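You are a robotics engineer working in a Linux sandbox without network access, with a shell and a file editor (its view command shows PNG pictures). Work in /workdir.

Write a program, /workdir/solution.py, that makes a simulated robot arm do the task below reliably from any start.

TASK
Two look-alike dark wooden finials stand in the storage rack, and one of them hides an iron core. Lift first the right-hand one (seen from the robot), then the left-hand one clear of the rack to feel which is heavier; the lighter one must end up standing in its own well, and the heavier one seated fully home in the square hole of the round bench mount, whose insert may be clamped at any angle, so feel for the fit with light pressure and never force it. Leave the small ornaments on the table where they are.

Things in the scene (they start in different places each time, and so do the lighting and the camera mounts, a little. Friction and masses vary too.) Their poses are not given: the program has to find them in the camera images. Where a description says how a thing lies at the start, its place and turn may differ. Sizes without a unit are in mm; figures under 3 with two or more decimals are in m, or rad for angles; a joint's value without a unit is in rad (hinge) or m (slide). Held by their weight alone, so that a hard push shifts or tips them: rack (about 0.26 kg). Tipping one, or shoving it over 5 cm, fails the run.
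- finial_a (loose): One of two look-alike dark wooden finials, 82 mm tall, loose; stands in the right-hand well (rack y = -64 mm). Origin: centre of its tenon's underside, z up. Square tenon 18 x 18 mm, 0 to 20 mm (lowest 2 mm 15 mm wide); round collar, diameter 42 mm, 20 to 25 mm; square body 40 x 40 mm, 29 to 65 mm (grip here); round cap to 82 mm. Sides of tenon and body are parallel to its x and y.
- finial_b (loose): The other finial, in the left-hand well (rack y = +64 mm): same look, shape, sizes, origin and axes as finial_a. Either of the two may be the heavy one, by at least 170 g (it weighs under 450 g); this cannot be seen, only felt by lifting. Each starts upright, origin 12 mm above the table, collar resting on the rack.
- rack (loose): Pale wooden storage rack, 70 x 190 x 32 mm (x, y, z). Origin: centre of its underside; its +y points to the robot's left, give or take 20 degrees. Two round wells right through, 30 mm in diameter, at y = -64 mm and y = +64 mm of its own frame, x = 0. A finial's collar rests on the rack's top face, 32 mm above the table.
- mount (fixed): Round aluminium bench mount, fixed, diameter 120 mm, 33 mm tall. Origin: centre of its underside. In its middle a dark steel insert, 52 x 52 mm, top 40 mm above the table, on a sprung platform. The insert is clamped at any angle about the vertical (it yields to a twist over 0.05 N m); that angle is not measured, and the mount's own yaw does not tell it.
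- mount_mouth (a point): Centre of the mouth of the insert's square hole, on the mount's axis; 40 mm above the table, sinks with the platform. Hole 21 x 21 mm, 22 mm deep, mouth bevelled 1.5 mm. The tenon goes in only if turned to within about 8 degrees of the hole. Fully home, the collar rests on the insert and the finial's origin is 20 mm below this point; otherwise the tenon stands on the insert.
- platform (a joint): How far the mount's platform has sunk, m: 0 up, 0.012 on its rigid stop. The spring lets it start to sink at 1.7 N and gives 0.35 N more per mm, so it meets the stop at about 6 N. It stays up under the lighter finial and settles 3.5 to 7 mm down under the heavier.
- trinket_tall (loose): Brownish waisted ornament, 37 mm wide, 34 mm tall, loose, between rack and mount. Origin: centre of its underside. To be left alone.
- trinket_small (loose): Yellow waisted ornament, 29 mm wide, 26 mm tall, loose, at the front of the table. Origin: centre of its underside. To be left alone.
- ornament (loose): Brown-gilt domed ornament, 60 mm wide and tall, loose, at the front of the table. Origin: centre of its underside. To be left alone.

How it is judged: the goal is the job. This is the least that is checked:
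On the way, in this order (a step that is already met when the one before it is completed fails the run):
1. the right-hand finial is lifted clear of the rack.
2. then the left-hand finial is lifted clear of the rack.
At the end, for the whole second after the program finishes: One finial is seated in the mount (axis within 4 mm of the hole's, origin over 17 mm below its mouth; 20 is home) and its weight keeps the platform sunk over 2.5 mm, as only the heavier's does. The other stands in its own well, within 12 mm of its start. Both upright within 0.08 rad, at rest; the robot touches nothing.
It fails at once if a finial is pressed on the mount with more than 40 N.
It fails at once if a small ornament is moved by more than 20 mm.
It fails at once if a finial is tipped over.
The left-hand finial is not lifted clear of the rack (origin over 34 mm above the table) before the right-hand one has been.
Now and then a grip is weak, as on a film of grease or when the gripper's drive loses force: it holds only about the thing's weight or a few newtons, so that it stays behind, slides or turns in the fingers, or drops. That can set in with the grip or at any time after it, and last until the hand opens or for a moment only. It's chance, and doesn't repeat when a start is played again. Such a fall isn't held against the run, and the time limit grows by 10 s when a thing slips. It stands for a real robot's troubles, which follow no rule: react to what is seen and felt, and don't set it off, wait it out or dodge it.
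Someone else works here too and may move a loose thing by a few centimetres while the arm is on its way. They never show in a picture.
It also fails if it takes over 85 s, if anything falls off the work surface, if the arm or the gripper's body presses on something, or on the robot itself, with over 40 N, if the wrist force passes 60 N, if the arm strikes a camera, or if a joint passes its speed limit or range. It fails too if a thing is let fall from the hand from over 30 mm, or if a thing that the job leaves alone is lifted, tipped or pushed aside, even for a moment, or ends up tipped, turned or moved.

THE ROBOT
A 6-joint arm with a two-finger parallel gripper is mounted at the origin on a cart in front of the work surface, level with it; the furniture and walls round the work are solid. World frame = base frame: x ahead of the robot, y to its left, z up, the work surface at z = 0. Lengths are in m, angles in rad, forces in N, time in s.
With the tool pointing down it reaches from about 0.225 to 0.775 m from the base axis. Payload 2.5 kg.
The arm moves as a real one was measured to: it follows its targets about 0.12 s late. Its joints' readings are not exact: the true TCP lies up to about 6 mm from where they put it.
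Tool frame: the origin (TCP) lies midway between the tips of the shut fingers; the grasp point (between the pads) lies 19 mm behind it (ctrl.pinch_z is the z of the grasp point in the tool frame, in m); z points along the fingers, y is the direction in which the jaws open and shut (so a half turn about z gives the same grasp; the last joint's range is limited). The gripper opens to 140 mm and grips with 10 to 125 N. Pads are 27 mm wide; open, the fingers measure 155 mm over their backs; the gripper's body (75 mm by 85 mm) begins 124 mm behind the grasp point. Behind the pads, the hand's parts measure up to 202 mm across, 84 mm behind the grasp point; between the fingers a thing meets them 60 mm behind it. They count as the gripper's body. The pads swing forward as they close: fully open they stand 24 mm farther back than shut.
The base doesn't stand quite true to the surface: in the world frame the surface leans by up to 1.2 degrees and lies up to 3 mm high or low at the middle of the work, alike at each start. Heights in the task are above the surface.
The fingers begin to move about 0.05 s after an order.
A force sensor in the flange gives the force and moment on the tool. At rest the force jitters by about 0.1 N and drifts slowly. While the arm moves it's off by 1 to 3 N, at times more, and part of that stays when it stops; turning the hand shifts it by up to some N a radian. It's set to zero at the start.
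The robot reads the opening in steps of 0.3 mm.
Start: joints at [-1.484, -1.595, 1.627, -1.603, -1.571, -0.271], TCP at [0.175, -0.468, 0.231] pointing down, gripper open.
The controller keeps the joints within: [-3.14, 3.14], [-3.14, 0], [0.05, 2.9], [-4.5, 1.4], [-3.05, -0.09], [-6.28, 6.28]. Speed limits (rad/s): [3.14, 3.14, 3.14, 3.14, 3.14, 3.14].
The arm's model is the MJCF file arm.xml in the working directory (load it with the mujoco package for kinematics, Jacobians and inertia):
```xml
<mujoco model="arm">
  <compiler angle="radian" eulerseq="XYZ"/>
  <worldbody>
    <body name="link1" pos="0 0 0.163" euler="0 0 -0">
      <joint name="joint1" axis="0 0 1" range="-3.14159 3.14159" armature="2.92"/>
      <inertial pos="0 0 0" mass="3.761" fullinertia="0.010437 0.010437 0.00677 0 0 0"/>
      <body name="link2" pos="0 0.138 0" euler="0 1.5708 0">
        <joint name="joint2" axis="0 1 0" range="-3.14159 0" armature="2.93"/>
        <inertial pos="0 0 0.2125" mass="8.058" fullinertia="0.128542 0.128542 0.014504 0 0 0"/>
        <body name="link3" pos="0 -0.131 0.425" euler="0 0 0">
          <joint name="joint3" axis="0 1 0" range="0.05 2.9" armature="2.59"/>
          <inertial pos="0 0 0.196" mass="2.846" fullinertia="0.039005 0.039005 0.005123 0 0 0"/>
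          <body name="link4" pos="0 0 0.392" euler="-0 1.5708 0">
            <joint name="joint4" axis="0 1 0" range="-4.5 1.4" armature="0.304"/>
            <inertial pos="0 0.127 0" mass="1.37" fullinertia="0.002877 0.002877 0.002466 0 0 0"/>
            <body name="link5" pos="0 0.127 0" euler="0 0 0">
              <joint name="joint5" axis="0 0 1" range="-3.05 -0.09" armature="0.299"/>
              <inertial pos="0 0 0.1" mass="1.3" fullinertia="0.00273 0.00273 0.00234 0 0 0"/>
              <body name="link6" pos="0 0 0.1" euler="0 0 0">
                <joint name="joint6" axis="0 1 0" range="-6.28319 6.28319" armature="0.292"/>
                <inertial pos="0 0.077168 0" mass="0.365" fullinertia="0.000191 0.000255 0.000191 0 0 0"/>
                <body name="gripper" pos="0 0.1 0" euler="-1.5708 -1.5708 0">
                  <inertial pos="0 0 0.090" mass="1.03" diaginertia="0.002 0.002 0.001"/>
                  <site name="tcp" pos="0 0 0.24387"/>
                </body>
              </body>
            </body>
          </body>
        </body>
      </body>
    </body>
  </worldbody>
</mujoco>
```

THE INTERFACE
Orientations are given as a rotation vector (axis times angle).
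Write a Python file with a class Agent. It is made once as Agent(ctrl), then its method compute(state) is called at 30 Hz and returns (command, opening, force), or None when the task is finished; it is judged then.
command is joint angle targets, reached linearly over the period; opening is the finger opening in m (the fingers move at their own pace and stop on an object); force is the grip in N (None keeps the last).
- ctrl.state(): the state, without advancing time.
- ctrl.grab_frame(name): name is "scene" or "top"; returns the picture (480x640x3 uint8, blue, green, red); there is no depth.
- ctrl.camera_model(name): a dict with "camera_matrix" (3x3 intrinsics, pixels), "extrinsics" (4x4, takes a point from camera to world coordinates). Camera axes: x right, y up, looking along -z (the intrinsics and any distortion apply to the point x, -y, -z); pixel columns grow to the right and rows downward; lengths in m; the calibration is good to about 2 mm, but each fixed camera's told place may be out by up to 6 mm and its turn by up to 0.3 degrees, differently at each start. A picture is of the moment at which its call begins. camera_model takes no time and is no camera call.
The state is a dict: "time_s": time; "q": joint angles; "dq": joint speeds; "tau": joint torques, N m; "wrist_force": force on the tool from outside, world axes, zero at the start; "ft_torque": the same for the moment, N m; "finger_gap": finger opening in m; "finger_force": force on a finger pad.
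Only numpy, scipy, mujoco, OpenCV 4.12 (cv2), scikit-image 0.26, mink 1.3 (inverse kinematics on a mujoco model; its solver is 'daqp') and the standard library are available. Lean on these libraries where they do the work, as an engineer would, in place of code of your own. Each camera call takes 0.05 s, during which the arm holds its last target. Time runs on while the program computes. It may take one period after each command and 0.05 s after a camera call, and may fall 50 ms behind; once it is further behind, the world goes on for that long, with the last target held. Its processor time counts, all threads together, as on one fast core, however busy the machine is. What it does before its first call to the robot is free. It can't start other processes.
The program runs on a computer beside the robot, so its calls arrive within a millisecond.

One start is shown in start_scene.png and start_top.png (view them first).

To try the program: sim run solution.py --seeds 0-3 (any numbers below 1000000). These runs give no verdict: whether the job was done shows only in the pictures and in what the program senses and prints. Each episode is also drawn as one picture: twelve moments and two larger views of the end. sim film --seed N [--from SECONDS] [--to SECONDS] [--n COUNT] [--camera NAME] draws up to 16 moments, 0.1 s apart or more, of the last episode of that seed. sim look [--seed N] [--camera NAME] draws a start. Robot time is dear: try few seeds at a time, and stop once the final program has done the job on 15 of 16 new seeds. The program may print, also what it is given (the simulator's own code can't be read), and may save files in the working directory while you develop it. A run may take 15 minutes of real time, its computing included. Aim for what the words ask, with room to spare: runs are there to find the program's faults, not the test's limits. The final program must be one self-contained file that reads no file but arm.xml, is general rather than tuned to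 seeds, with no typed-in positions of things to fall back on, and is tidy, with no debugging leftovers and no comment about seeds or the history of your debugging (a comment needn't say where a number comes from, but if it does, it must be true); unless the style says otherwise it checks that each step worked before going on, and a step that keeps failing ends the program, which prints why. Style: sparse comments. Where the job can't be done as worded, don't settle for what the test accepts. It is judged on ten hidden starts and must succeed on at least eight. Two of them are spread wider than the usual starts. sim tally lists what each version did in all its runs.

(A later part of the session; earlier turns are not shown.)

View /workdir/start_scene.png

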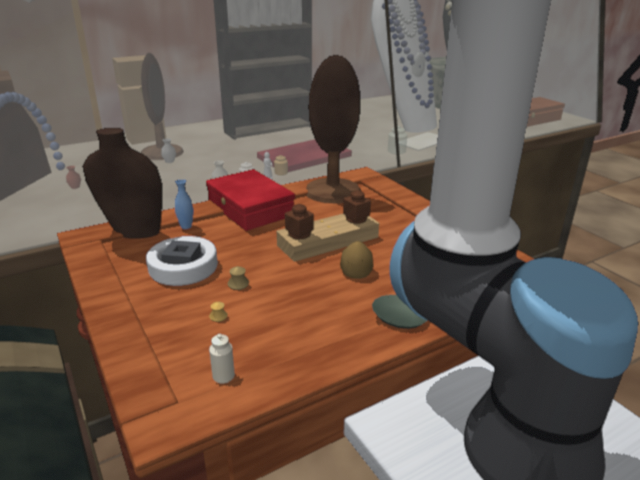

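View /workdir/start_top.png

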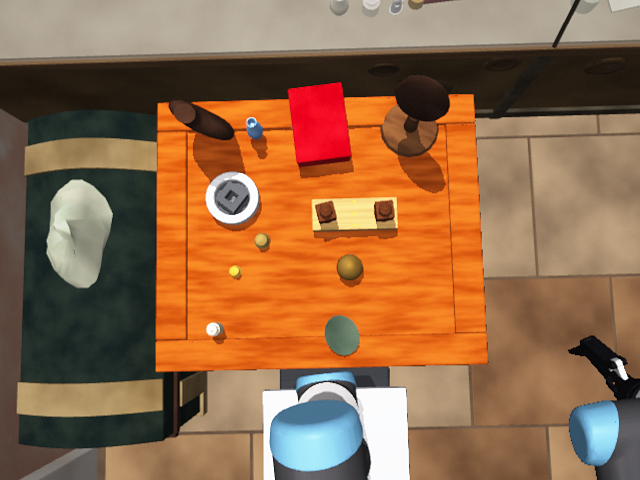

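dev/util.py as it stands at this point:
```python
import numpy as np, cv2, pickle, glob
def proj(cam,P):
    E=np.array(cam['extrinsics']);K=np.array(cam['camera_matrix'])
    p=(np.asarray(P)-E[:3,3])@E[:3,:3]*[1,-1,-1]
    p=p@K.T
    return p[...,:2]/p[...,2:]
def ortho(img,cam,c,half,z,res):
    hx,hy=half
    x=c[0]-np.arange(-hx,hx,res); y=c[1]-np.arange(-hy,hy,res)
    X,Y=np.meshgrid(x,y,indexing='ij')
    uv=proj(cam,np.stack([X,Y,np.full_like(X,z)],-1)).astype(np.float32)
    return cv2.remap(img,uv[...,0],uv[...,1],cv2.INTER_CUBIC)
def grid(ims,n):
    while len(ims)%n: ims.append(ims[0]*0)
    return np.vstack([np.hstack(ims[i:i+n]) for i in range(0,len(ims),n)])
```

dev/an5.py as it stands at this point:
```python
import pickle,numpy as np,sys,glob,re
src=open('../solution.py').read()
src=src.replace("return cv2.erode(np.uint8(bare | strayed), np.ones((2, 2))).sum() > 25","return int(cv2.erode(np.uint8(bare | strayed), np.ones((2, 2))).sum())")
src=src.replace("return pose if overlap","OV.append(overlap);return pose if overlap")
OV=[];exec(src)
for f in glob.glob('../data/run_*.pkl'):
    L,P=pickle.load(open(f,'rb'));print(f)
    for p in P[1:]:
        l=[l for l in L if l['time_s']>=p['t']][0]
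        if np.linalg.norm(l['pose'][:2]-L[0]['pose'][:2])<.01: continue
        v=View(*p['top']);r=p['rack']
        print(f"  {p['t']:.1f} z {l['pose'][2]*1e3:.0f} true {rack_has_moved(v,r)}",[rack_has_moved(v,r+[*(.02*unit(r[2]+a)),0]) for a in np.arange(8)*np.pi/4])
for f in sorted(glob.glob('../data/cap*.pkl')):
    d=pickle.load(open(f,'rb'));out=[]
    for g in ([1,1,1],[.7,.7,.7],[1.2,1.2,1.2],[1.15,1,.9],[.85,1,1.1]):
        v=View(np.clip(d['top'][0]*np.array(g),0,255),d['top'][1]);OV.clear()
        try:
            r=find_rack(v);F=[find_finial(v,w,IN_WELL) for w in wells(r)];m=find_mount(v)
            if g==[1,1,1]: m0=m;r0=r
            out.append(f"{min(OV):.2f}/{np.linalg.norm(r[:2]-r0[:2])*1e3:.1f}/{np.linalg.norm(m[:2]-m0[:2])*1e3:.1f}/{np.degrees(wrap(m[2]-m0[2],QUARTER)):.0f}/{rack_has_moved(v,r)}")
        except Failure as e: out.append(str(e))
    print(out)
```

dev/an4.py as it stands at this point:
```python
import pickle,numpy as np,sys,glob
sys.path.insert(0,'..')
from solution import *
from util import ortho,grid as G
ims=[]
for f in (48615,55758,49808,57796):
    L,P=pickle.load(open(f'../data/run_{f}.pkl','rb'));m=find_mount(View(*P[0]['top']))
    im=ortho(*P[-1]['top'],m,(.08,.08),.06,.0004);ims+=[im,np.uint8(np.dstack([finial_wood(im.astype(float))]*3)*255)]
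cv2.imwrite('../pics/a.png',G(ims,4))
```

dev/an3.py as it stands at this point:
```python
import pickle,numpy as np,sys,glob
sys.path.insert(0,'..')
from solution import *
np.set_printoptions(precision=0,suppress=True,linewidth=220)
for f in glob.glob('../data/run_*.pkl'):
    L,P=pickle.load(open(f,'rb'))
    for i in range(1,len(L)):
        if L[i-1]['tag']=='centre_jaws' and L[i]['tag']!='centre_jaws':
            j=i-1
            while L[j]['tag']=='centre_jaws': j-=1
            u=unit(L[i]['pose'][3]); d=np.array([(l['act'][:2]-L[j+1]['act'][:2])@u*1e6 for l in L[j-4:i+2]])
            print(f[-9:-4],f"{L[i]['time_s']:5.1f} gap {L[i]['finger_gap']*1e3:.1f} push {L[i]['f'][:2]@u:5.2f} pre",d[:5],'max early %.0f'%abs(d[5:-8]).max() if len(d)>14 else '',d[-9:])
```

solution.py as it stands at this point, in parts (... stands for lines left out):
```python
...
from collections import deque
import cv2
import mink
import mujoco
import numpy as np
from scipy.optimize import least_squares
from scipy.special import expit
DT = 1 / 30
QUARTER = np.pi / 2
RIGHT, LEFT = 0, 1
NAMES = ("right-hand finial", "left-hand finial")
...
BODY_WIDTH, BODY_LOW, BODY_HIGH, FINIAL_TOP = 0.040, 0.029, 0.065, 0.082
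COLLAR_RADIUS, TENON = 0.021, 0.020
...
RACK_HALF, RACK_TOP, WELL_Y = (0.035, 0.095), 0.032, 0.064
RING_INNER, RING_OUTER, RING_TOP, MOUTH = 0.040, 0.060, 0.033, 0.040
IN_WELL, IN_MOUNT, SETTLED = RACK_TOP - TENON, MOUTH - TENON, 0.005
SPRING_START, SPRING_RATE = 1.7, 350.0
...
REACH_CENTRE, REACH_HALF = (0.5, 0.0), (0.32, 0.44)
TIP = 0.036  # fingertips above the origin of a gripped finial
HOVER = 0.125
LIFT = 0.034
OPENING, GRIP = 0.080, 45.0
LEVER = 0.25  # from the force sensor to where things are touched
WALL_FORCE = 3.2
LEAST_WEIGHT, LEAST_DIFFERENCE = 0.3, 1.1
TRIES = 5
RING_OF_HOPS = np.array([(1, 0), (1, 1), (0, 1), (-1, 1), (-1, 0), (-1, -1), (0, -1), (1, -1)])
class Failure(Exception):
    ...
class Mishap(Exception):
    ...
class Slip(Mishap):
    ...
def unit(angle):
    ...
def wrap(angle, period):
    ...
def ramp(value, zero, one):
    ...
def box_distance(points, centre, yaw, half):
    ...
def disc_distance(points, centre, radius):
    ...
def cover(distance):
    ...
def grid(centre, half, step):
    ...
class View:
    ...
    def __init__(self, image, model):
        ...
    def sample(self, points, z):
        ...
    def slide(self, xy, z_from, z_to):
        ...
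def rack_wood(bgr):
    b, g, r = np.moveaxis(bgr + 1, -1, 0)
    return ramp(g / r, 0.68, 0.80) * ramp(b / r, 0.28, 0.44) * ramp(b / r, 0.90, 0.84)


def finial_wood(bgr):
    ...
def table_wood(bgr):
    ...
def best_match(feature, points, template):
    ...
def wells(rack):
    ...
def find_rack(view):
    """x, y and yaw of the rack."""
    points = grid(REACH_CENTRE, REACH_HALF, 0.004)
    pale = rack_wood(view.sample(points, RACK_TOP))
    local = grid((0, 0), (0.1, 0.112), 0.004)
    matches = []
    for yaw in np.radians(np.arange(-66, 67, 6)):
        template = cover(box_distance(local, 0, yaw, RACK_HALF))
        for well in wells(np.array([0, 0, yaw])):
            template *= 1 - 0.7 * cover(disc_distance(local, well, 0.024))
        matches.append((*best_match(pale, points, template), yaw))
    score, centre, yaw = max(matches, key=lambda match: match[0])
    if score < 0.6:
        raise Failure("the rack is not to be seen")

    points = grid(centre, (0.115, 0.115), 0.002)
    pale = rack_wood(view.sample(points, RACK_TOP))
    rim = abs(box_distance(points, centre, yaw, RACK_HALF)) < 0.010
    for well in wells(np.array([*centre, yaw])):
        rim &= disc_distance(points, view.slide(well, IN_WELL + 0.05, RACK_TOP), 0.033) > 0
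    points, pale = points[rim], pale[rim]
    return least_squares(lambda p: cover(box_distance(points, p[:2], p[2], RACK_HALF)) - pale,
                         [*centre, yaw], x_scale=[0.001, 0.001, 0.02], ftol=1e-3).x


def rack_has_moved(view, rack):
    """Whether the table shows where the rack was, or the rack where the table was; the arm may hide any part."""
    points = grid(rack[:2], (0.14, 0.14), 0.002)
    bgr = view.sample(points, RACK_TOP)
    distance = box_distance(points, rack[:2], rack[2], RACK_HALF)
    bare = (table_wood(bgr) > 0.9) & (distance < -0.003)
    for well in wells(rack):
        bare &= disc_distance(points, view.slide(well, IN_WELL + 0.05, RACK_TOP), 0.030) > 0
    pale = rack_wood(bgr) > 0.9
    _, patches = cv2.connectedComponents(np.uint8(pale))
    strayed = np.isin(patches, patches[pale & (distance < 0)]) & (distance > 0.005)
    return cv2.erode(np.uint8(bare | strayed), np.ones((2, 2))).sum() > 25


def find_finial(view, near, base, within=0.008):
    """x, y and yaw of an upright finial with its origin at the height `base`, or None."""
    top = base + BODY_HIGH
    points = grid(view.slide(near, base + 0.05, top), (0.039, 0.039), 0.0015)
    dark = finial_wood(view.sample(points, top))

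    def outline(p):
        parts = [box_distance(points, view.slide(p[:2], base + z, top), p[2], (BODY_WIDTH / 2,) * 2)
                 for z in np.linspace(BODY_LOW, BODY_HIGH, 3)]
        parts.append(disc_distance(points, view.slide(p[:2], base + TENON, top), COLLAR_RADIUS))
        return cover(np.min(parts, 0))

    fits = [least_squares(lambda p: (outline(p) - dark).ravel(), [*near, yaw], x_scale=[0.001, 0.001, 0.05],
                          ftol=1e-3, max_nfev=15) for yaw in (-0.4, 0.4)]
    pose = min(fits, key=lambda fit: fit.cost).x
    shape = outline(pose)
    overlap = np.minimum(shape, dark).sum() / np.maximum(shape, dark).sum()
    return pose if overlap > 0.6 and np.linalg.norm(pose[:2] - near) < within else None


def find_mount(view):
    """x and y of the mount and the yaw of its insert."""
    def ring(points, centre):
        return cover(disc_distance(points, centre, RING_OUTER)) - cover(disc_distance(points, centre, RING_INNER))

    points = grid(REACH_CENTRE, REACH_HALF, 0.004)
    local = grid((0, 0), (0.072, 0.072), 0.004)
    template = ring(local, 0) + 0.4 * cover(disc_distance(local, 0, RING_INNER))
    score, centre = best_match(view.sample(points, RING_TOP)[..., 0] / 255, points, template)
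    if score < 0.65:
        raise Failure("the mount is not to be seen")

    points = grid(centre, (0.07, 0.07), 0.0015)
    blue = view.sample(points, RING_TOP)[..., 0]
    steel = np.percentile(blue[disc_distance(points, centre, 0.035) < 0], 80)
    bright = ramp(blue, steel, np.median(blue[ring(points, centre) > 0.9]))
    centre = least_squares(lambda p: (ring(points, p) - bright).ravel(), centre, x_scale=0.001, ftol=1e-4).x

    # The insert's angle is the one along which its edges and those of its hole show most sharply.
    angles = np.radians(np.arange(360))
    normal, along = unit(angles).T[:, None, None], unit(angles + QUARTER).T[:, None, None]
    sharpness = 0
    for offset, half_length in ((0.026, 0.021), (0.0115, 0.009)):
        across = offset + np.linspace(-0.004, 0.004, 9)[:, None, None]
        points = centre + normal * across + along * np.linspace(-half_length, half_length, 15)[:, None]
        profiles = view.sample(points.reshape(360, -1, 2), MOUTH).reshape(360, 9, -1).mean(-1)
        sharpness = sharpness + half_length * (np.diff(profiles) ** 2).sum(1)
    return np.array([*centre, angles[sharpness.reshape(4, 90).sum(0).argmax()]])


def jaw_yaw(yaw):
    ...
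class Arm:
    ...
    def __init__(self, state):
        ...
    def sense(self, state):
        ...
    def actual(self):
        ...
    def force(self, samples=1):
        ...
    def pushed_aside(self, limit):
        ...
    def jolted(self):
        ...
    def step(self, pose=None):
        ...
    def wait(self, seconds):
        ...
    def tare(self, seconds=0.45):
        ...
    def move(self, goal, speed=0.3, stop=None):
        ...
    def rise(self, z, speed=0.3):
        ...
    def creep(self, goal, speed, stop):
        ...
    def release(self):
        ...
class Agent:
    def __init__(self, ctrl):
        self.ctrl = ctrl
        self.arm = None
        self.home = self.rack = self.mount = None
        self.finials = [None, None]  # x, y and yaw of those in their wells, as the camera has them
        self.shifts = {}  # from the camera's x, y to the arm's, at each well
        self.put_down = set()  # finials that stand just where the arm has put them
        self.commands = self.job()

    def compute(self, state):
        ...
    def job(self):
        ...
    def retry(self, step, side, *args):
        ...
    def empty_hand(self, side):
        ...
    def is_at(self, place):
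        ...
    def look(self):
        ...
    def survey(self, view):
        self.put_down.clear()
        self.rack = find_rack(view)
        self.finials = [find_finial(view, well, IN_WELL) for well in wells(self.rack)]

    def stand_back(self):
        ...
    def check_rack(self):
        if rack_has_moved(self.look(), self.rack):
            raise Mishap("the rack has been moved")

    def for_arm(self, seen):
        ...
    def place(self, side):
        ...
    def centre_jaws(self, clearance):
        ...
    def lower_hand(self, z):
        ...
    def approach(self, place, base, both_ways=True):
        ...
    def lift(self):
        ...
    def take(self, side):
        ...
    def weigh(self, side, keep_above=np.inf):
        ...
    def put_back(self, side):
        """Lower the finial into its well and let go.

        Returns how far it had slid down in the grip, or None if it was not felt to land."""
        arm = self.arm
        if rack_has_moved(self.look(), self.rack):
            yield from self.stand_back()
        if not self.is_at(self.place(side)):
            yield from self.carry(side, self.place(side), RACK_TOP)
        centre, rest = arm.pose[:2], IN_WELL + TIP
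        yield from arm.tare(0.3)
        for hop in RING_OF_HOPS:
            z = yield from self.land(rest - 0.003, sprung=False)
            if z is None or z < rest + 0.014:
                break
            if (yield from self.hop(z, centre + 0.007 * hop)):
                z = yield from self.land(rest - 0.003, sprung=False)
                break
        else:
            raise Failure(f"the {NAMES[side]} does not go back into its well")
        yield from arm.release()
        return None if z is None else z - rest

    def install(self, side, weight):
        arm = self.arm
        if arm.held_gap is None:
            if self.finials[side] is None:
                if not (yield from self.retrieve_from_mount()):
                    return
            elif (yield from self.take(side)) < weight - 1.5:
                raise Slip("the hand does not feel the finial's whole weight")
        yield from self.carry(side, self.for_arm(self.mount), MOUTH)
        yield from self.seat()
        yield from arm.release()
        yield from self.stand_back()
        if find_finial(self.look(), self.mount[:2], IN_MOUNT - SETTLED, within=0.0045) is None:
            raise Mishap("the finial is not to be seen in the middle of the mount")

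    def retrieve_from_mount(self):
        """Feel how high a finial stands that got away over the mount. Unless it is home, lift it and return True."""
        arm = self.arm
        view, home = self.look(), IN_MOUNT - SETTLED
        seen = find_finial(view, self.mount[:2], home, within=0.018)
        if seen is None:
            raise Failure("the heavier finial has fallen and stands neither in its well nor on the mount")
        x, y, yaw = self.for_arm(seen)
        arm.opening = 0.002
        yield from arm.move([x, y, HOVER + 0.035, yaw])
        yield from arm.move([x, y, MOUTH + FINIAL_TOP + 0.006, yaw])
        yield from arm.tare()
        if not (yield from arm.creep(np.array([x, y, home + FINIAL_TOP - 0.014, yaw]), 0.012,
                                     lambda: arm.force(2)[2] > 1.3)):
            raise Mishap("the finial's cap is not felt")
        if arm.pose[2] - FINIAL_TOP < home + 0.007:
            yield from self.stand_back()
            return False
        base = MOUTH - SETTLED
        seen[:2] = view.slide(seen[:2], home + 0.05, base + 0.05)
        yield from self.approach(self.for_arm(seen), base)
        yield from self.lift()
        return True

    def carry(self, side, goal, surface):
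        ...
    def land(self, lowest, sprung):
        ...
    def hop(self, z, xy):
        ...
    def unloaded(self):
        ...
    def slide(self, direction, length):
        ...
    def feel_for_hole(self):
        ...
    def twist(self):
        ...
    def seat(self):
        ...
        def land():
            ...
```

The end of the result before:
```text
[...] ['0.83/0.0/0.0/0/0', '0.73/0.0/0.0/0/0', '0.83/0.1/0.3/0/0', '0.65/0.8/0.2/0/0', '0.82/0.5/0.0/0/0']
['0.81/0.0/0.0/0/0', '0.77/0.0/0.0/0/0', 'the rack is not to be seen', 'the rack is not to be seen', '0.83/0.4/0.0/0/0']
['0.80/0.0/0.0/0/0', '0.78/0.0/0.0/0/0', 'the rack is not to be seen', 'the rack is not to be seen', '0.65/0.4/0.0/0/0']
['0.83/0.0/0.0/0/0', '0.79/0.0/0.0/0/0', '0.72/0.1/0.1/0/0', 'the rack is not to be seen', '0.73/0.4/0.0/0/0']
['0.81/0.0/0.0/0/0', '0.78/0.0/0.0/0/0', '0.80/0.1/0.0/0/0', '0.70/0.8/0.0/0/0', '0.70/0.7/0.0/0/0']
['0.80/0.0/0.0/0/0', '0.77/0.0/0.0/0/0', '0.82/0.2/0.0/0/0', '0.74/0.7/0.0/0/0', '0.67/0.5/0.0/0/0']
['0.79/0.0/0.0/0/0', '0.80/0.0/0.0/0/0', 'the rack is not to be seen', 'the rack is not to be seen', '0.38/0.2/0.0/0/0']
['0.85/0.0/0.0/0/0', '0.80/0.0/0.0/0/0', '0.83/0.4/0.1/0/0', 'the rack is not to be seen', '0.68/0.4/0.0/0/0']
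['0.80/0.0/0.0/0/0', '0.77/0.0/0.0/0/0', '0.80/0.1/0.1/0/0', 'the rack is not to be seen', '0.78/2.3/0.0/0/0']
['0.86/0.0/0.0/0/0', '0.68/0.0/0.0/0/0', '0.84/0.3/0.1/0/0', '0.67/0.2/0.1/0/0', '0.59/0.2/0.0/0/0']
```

```bash
cd /workdir; python - <<'E'
s=open('solution.py').read()
def sub(a,b,n=1):
    global s
    assert s.count(a)==n,a
    s=s.replace(a,b)
def between(a,b,new):
    global s
    i=s.index(a); j=s.index(b,i) if b else len(s)
    s=s[:i]+new+s[j:]
sub("ramp(b / r, 0.90, 0.84)","ramp(b / g, 0.99, 0.94)")
between("def rack_has_moved","def find_finial",'''def rack_has_moved(before, now, rack):
    """Whether the table shows where the rack was, or the rack where the table was; the arm may hide any part."""
    points = grid(rack[:2], (0.14, 0.14), 0.002)
    old, new = before.sample(points, RACK_TOP), now.sample(points, RACK_TOP)
    distance = box_distance(points, rack[:2], rack[2], RACK_HALF)
    bared = (rack_wood(old) > 0.9) & (table_wood(new) > 0.9) & (distance < -0.002)
    pale = (rack_wood(new) > 0.9) & (new[..., 0] < 0.85 * new[..., 2])
    _, patches = cv2.connectedComponents(np.uint8(pale))
    covered = (table_wood(old) > 0.9) & np.isin(patches, patches[pale & (distance < 0)]) & (distance > 0.004)
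    return cv2.erode(np.uint8(bared | covered), np.ones((2, 2))).sum() > 12


''')
sub("rack_has_moved(self.look(), self.rack)","rack_has_moved(self.overview, self.look(), self.rack)",2)
sub("self.home = self.rack = self.mount = None","self.home = self.overview = self.rack = self.mount = None")
sub("        self.rack = find_rack(view)\n","        self.overview, self.rack = view, find_rack(view)\n")
sub("overlap > 0.6","overlap > 0.5")
sub("if find_finial(self.look(), self.mount[:2], IN_MOUNT","if find_finial(self.overview, self.mount[:2], IN_MOUNT")
sub("view, home = self.look(), IN_MOUNT - SETTLED","view, home = self.overview, IN_MOUNT - SETTLED")
open('solution.py','w').write(s)
E
mkdir -p data/looks; for s in $(seq 500 547); do p=$(sim look --seed $s --camera top | sed 's/picture: //'); mv $p data/looks/$s.png; done
cd dev; cat > an6.py <<'E'
import pickle,numpy as np,sys,glob,re
from util import grid as G
src=open('../solution.py').read()
src=src.replace(".sum() > 12",".sum()").replace("return pose if overlap","OV.append(overlap);return pose if overlap").replace("    if score < 0.6","    SC.append(score)\n    if score < 0.6")
OV=[];SC=[];exec(src)
cam=pickle.load(open('../data/cap00.pkl','rb'))['top'][1];ims=[]
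for f in sorted(glob.glob('../data/looks/*.png')):
    im=cv2.imread(f);out=[];ims.append(im[70:330,170:470])
    for g in ([1,1,1],[.7,.7,.7],[1.15,1.15,1.15],[1.1,1,.95],[.9,1,1.05]):
        v=View(np.clip(im*np.array(g),0,255),cam);OV.clear();SC.clear()
        try:
            r=find_rack(v);F=[find_finial(v,w,IN_WELL) for w in wells(r)];m=find_mount(v)
            out.append(f"{min(OV):.2f} {SC[0]:.2f} {SC[1]:.2f}"+(' NONE' if any(x is None for x in F) else ''))
        except Failure as e: out.append(str(e))
    print(f[-7:-4],' | '.join(out),r.round(2),m[:2].round(2))
cv2.imwrite('../pics/a.png',G(ims,7))
for f in glob.glob('../data/run_*.pkl'):
    L,P=pickle.load(open(f,'rb'));v0=View(*P[0]['top']);r=find_rack(v0)
    print([int(rack_has_moved(v0,View(*p['top']),r)) for p in P[1:]]);OV.clear();[find_finial(View(*P[-1]['top']),w,IN_WELL) for w in wells(r)];print(np.round(OV,2))
E
python an6.py
```

View /workdir/pics/a.png

```text
500 0.86 0.86 0.96 | 0.82 0.86 0.96 | 0.84 0.86 0.95 | 0.84 0.84 0.96 | 0.71 0.86 0.96 [ 0.59 -0.07 -0.14] [0.54 0.22]
501 0.81 0.87 0.95 | 0.76 0.87 0.95 | 0.82 0.87 0.96 | 0.73 0.86 0.96 | 0.85 0.87 0.95 [0.58 0.12 0.06] [ 0.5  -0.12]
502 0.85 0.86 0.98 | 0.79 0.86 0.98 | 0.85 0.86 0.98 | 0.82 0.87 0.98 | 0.82 0.84 0.98 [ 0.5  -0.17 -0.05] [0.5  0.03]
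503 0.80 0.90 0.96 | 0.78 0.90 0.96 | 0.80 0.90 0.95 | 0.78 0.90 0.95 | 0.79 0.90 0.96 [ 0.54 -0.13  0.33] [0.57 0.11]
504 0.79 0.87 0.95 | 0.76 0.87 0.95 | 0.78 0.87 0.94 | 0.75 0.87 0.94 | 0.81 0.86 0.95 [ 0.51 -0.11  0.15] [0.48 0.18]
505 0.83 0.83 0.92 | 0.80 0.83 0.92 | 0.82 0.83 0.91 | 0.83 0.82 0.91 | 0.63 0.83 0.92 [ 0.47 -0.04  0.28] [0.63 0.26]
506 0.81 0.89 0.98 | 0.80 0.89 0.98 | 0.75 0.89 0.97 | 0.81 0.91 0.98 | 0.58 0.86 0.98 [0.45 0.15 0.11] [ 0.51 -0.05]
507 0.78 0.87 0.97 | 0.67 0.87 0.97 | 0.78 0.86 0.96 | 0.72 0.86 0.97 | 0.81 0.86 0.97 [ 0.47  0.16 -0.07] [ 0.44 -0.08]
508 0.81 0.89 0.94 | 0.78 0.89 0.94 | 0.75 0.89 0.92 | 0.78 0.89 0.93 | 0.67 0.88 0.94 [ 0.51 -0.13 -0.09] [0.57 0.12]
509 0.88 0.82 0.95 | 0.83 0.82 0.95 | 0.79 0.83 0.94 | 0.86 0.83 0.94 | 0.77 0.83 0.95 [ 0.57 -0.03  0.15] [0.47 0.19]
510 0.67 0.88 0.96 | 0.62 0.88 0.96 | 0.61 0.87 0.96 | 0.58 0.88 0.96 | 0.76 0.84 0.96 [0.45 0.09 0.01] [ 0.49 -0.14]
511 0.82 0.86 0.96 | 0.80 0.86 0.96 | 0.82 0.87 0.95 | 0.81 0.86 0.95 | 0.77 0.87 0.96 [0.51 0.2  0.03] [ 0.55 -0.13]
512 0.81 0.84 0.95 | 0.72 0.84 0.95 | 0.79 0.84 0.94 | 0.74 0.84 0.94 | 0.82 0.83 0.95 [ 0.51  0.13 -0.6 ] [ 0.5  -0.08]
513 0.67 0.85 0.96 | 0.62 0.85 0.96 | 0.65 0.84 0.95 | 0.61 0.86 0.96 | 0.69 0.79 0.96 [ 0.58 -0.05  0.2 ] [0.48 0.22]
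514 0.86 0.87 0.97 | 0.79 0.88 0.97 | 0.87 0.87 0.96 | 0.80 0.88 0.96 | 0.88 0.87 0.97 [0.43 0.21 0.18] [ 0.44 -0.05]
515 0.82 0.87 0.97 | 0.78 0.87 0.97 | 0.83 0.87 0.95 | 0.79 0.82 0.96 | 0.84 0.89 0.97 [ 0.45 -0.11  0.46] [0.43 0.14]
516 0.81 0.88 0.94 | 0.77 0.88 0.94 | 0.81 0.89 0.94 | 0.76 0.87 0.94 | 0.84 0.87 0.94 [ 0.53 -0.13  0.01] [0.54 0.08]
517 0.86 0.88 0.95 | 0.79 0.87 0.95 | 0.88 0.87 0.95 | 0.82 0.86 0.95 | 0.89 0.89 0.95 [ 0.44 -0.08 -0.21] [0.46 0.24]
518 0.81 0.88 0.96 | 0.80 0.88 0.96 | 0.81 0.88 0.95 | 0.80 0.88 0.95 | 0.78 0.87 0.96 [ 0.51  0.2  -0.22] [ 0.54 -0.05]
519 0.75 0.80 0.93 | 0.72 0.80 0.93 | 0.83 0.80 0.93 | 0.75 0.82 0.93 | 0.68 0.78 0.93 [ 0.44  0.2  -0.05] [ 0.52 -0.16]
520 0.86 0.84 0.93 | 0.84 0.84 0.93 | 0.74 0.83 0.90 | 0.84 0.84 0.91 | 0.76 0.83 0.93 [ 0.52  0.16 -0.47] [ 0.49 -0.06]
521 0.69 0.87 0.96 | 0.76 0.87 0.96 | 0.61 0.87 0.95 | 0.78 0.88 0.96 | 0.40 0.87 0.96 NONE [ 0.52 -0.07  0.11] [0.54 0.19]
522 0.85 0.86 0.94 | 0.82 0.86 0.94 | 0.75 0.86 0.93 | 0.83 0.86 0.93 | 0.70 0.85 0.94 [ 0.55 -0.12 -0.36] [0.52 0.11]
523 0.85 0.91 0.97 | 0.78 0.91 0.96 | 0.84 0.91 0.96 | 0.84 0.91 0.96 | 0.66 0.89 0.97 [ 0.45 -0.12 -0.19] [0.53 0.16]
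524 0.84 0.86 0.96 | 0.81 0.86 0.96 | 0.83 0.86 0.95 | 0.81 0.85 0.96 | 0.74 0.86 0.96 [ 0.57 -0.11 -0.48] [0.42 0.2 ]
525 0.84 0.87 0.98 | 0.82 0.87 0.98 | 0.85 0.87 0.97 | 0.82 0.87 0.97 | 0.85 0.87 0.98 [ 0.51 -0.12 -0.55] [0.46 0.06]
526 0.84 0.86 0.97 | 0.63 0.86 0.97 | 0.80 0.86 0.96 | 0.76 0.85 0.96 | 0.83 0.86 0.97 [0.52 0.09 0.37] [ 0.56 -0.11]
527 0.75 0.88 0.97 | 0.77 0.88 0.97 | 0.70 0.88 0.96 | 0.80 0.87 0.96 | 0.49 0.89 0.97 NONE [ 0.43 -0.12 -0.11] [0.55 0.16]
528 0.84 0.86 0.93 | 0.80 0.86 0.93 | 0.85 0.86 0.93 | 0.80 0.86 0.93 | 0.85 0.85 0.93 [ 0.59  0.2  -0.43] [ 0.58 -0.17]
529 0.74 0.89 0.97 | 0.69 0.89 0.97 | 0.75 0.89 0.97 | 0.67 0.88 0.97 | 0.77 0.87 0.97 [ 0.46  0.21 -0.03] [ 0.52 -0.05]
530 0.86 0.88 0.96 | 0.77 0.88 0.95 | 0.87 0.88 0.95 | 0.79 0.88 0.95 | 0.87 0.86 0.96 [ 0.46 -0.1  -0.24] [0.51 0.11]
531 0.80 0.87 0.98 | 0.74 0.87 0.98 | 0.81 0.88 0.97 | 0.76 0.87 0.98 | 0.82 0.87 0.98 [ 0.46  0.12 -0.16] [ 0.48 -0.1 ]
532 0.84 0.87 0.96 | 0.81 0.87 0.96 | 0.84 0.87 0.96 | 0.80 0.88 0.96 | 0.82 0.85 0.96 [ 0.58  0.13 -0.13] [ 0.46 -0.09]
533 0.83 0.87 0.96 | 0.80 0.87 0.96 | 0.84 0.87 0.95 | 0.80 0.88 0.95 | 0.82 0.85 0.96 [0.5  0.13 0.01] [ 0.54 -0.13]
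534 0.86 0.81 0.96 | 0.76 0.81 0.96 | 0.86 0.82 0.95 | 0.76 0.81 0.96 | 0.89 0.83 0.96 [0.55 0.07 0.09] [ 0.55 -0.18]
535 0.84 0.88 0.93 | 0.79 0.88 0.93 | 0.84 0.88 0.92 | 0.80 0.87 0.93 | 0.83 0.87 0.93 [0.51 0.13 0.28] [ 0.5  -0.07]
536 0.82 0.88 0.96 | 0.79 0.88 0.96 | 0.81 0.88 0.94 | 0.79 0.88 0.95 | 0.84 0.87 0.96 [ 0.54 -0.07  0.27] [0.48 0.23]
537 0.86 0.87 0.96 | 0.84 0.87 0.96 | 0.86 0.87 0.95 | 0.85 0.87 0.95 | 0.69 0.85 0.96 [0.54 0.2  0.06] [ 0.42 -0.05]
538 0.80 0.82 0.94 | 0.78 0.82 0.94 | 0.84 0.82 0.95 | 0.81 0.86 0.94 | 0.59 0.78 0.94 [ 0.49  0.1  -0.67] [ 0.57 -0.09]
539 0.80 0.89 0.96 | 0.80 0.89 0.96 | 0.69 0.89 0.94 | 0.80 0.88 0.95 | 0.70 0.89 0.96 [ 0.48 -0.11 -0.14] [0.51 0.22]
540 0.79 0.91 0.97 | 0.75 0.91 0.97 | 0.78 0.91 0.97 | 0.75 0.91 0.97 | 0.79 0.89 0.97 [ 0.53 -0.17  0.3 ] [0.54 0.18]
541 0.84 0.89 0.97 | 0.79 0.89 0.97 | 0.85 0.88 0.96 | 0.80 0.88 0.97 | 0.86 0.87 0.97 [0.5  0.13 0.2 ] [ 0.55 -0.12]
542 0.76 0.89 0.94 | 0.71 0.89 0.94 | 0.77 0.88 0.94 | 0.69 0.88 0.94 | 0.79 0.88 0.94 [ 0.48  0.09 -0.35] [ 0.48 -0.1 ]
543 0.82 0.88 0.96 | 0.75 0.88 0.96 | 0.82 0.89 0.96 | 0.78 0.85 0.96 | 0.84 0.88 0.96 [ 0.44 -0.14 -0.35] [0.51 0.16]
544 0.80 0.82 0.96 | 0.79 0.82 0.96 | 0.79 0.82 0.95 | 0.83 0.84 0.96 | 0.58 0.81 0.96 [ 0.51  0.19 -0.05] [ 0.58 -0.11]
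545 0.76 0.88 0.95 | 0.74 0.88 0.95 | 0.78 0.88 0.95 | 0.72 0.88 0.95 | 0.80 0.83 0.95 [0.48 0.17 0.09] [ 0.49 -0.12]
546 0.83 0.91 0.96 | 0.79 0.91 0.96 | 0.83 0.91 0.96 | 0.79 0.91 0.96 | 0.84 0.90 0.96 [ 0.52  0.1  -0.3 ] [ 0.5  -0.09]
547 0.82 0.86 0.95 | 0.78 0.86 0.95 | 0.82 0.86 0.95 | 0.80 0.86 0.95 | 0.83 0.86 0.95 [ 0.49 -0.12 -0.05] [0.43 0.22]
[0, 0, 0, 0]
[0.03 0.81]
[0, 0, 0, 0, 0, 0]
[0.05 0.8 ]
[0, 0, 0, 0]
[0.03 0.8 ]
[0, 0, 0, 0, 0, 0, 0]
[0.85 0.05]
[0, 0, 0, 0, 0, 0]
[0.05 0.85]
[0, 0, 0, 0, 0, 0, 0, 0, 0, 0, 0, 0, 0, 0]
[0.04 0.82]
```

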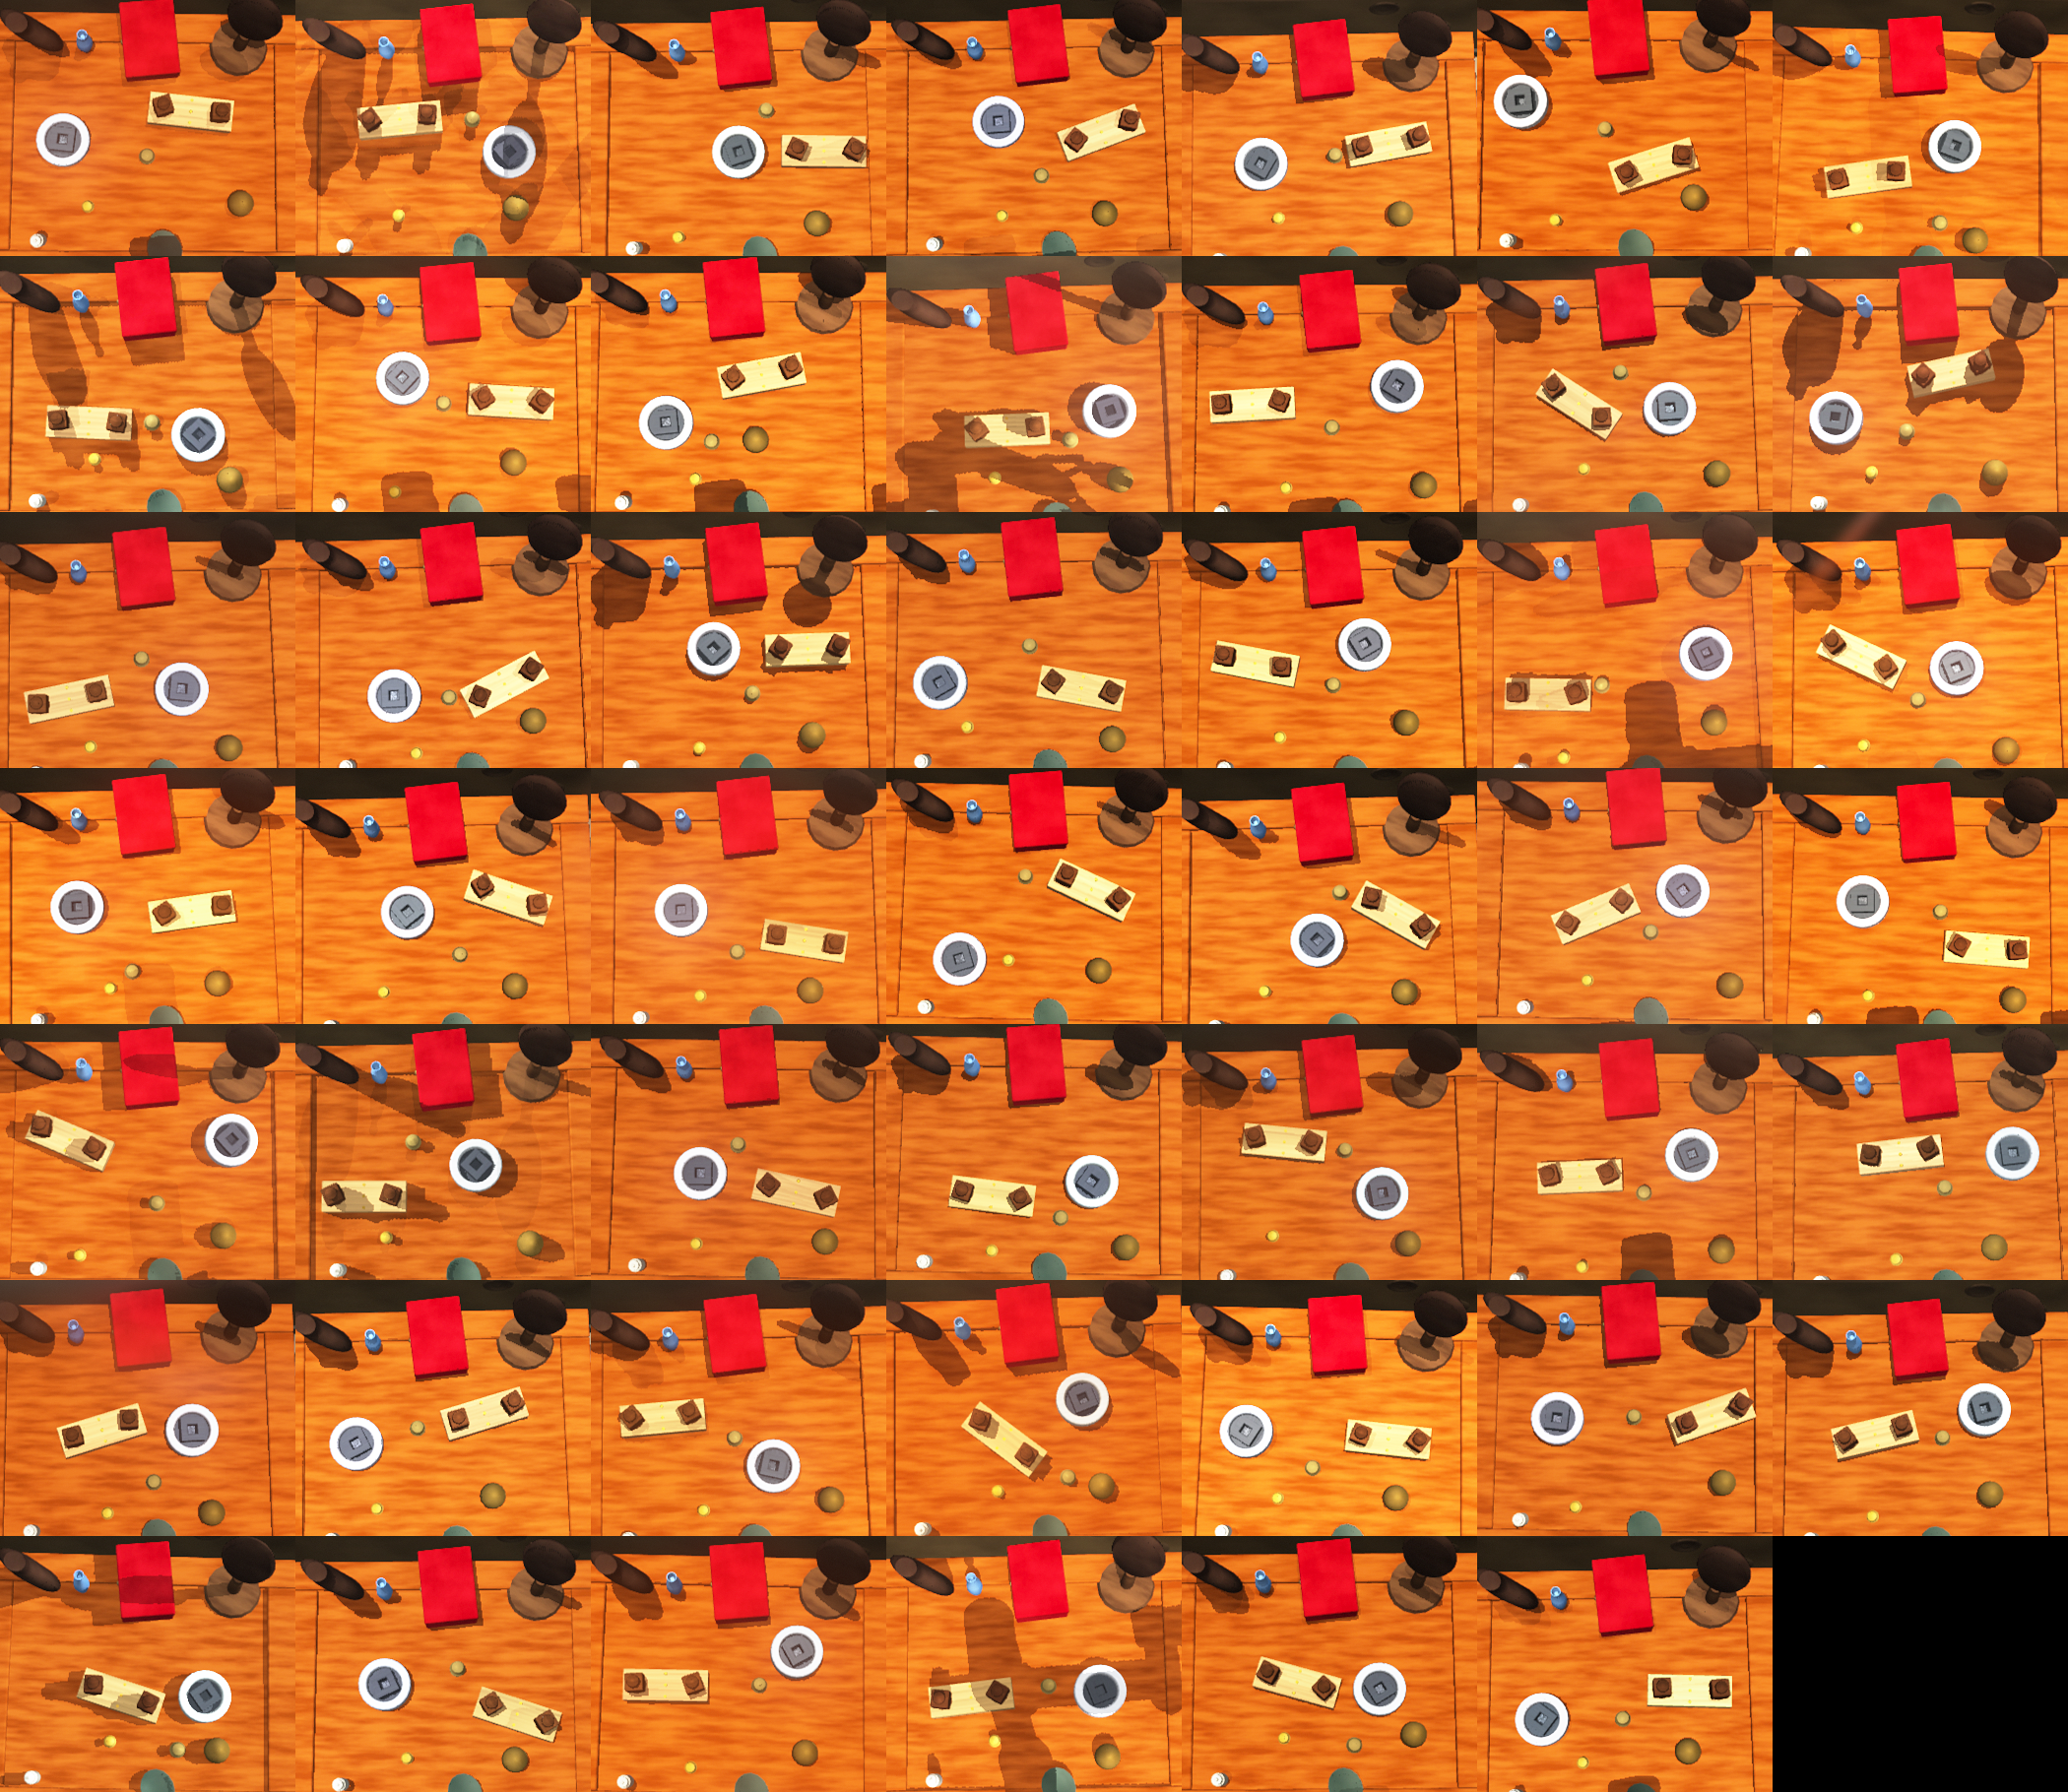

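```bash
cd /workdir/dev; cat > an7.py <<'E'
import pickle,sys,glob
sys.path.insert(0,'..')
from solution import *
from util import ortho,grid as G
cam=pickle.load(open('../data/cap00.pkl','rb'))['top'][1]
def box(im,c0,half,p,h,res=.0005):
    P=[p[:2]+a*h*unit(p[2])+b*h*unit(p[2]+QUARTER) for a,b in((1,1),(1,-1),(-1,-1),(-1,1))]
    uv=np.array([[(c0[1]+half-q[1])/res,(c0[0]+half-q[0])/res] for q in P])
    for q in uv: cv2.circle(im,tuple(np.round(q).astype(int).tolist()),2,(0,255,0),-1)
A=[]
for s in (501,507,510,513,519,521,527,529,538,542,545,523,505,544,520,508,525,534,512,517,528):
    im=cv2.imread(f'../data/looks/{s}.png');v=View(im,cam);r=find_rack(v);m=find_mount(v)
    for w in wells(r):
        f=find_finial(v,w,IN_WELL);o=ortho(im,cam,w,(.05,.05),.077,.0005)[:200,:200].copy();box(o,w,.05,f,.02);cv2.putText(o,f"{s} {np.linalg.norm(f[:2]-w)*1e3:.1f}",(2,14),0,.5,(0,0,0));A.append(o)
    o=ortho(im,cam,m,(.05,.05),.04,.0005)[:200,:200].copy();box(o,m,.05,m,.026);box(o,m,.05,m,.012);A.append(o)
cv2.imwrite('../pics/a.png',G(A,9))
E
python an7.py
```

View /workdir/pics/a.png

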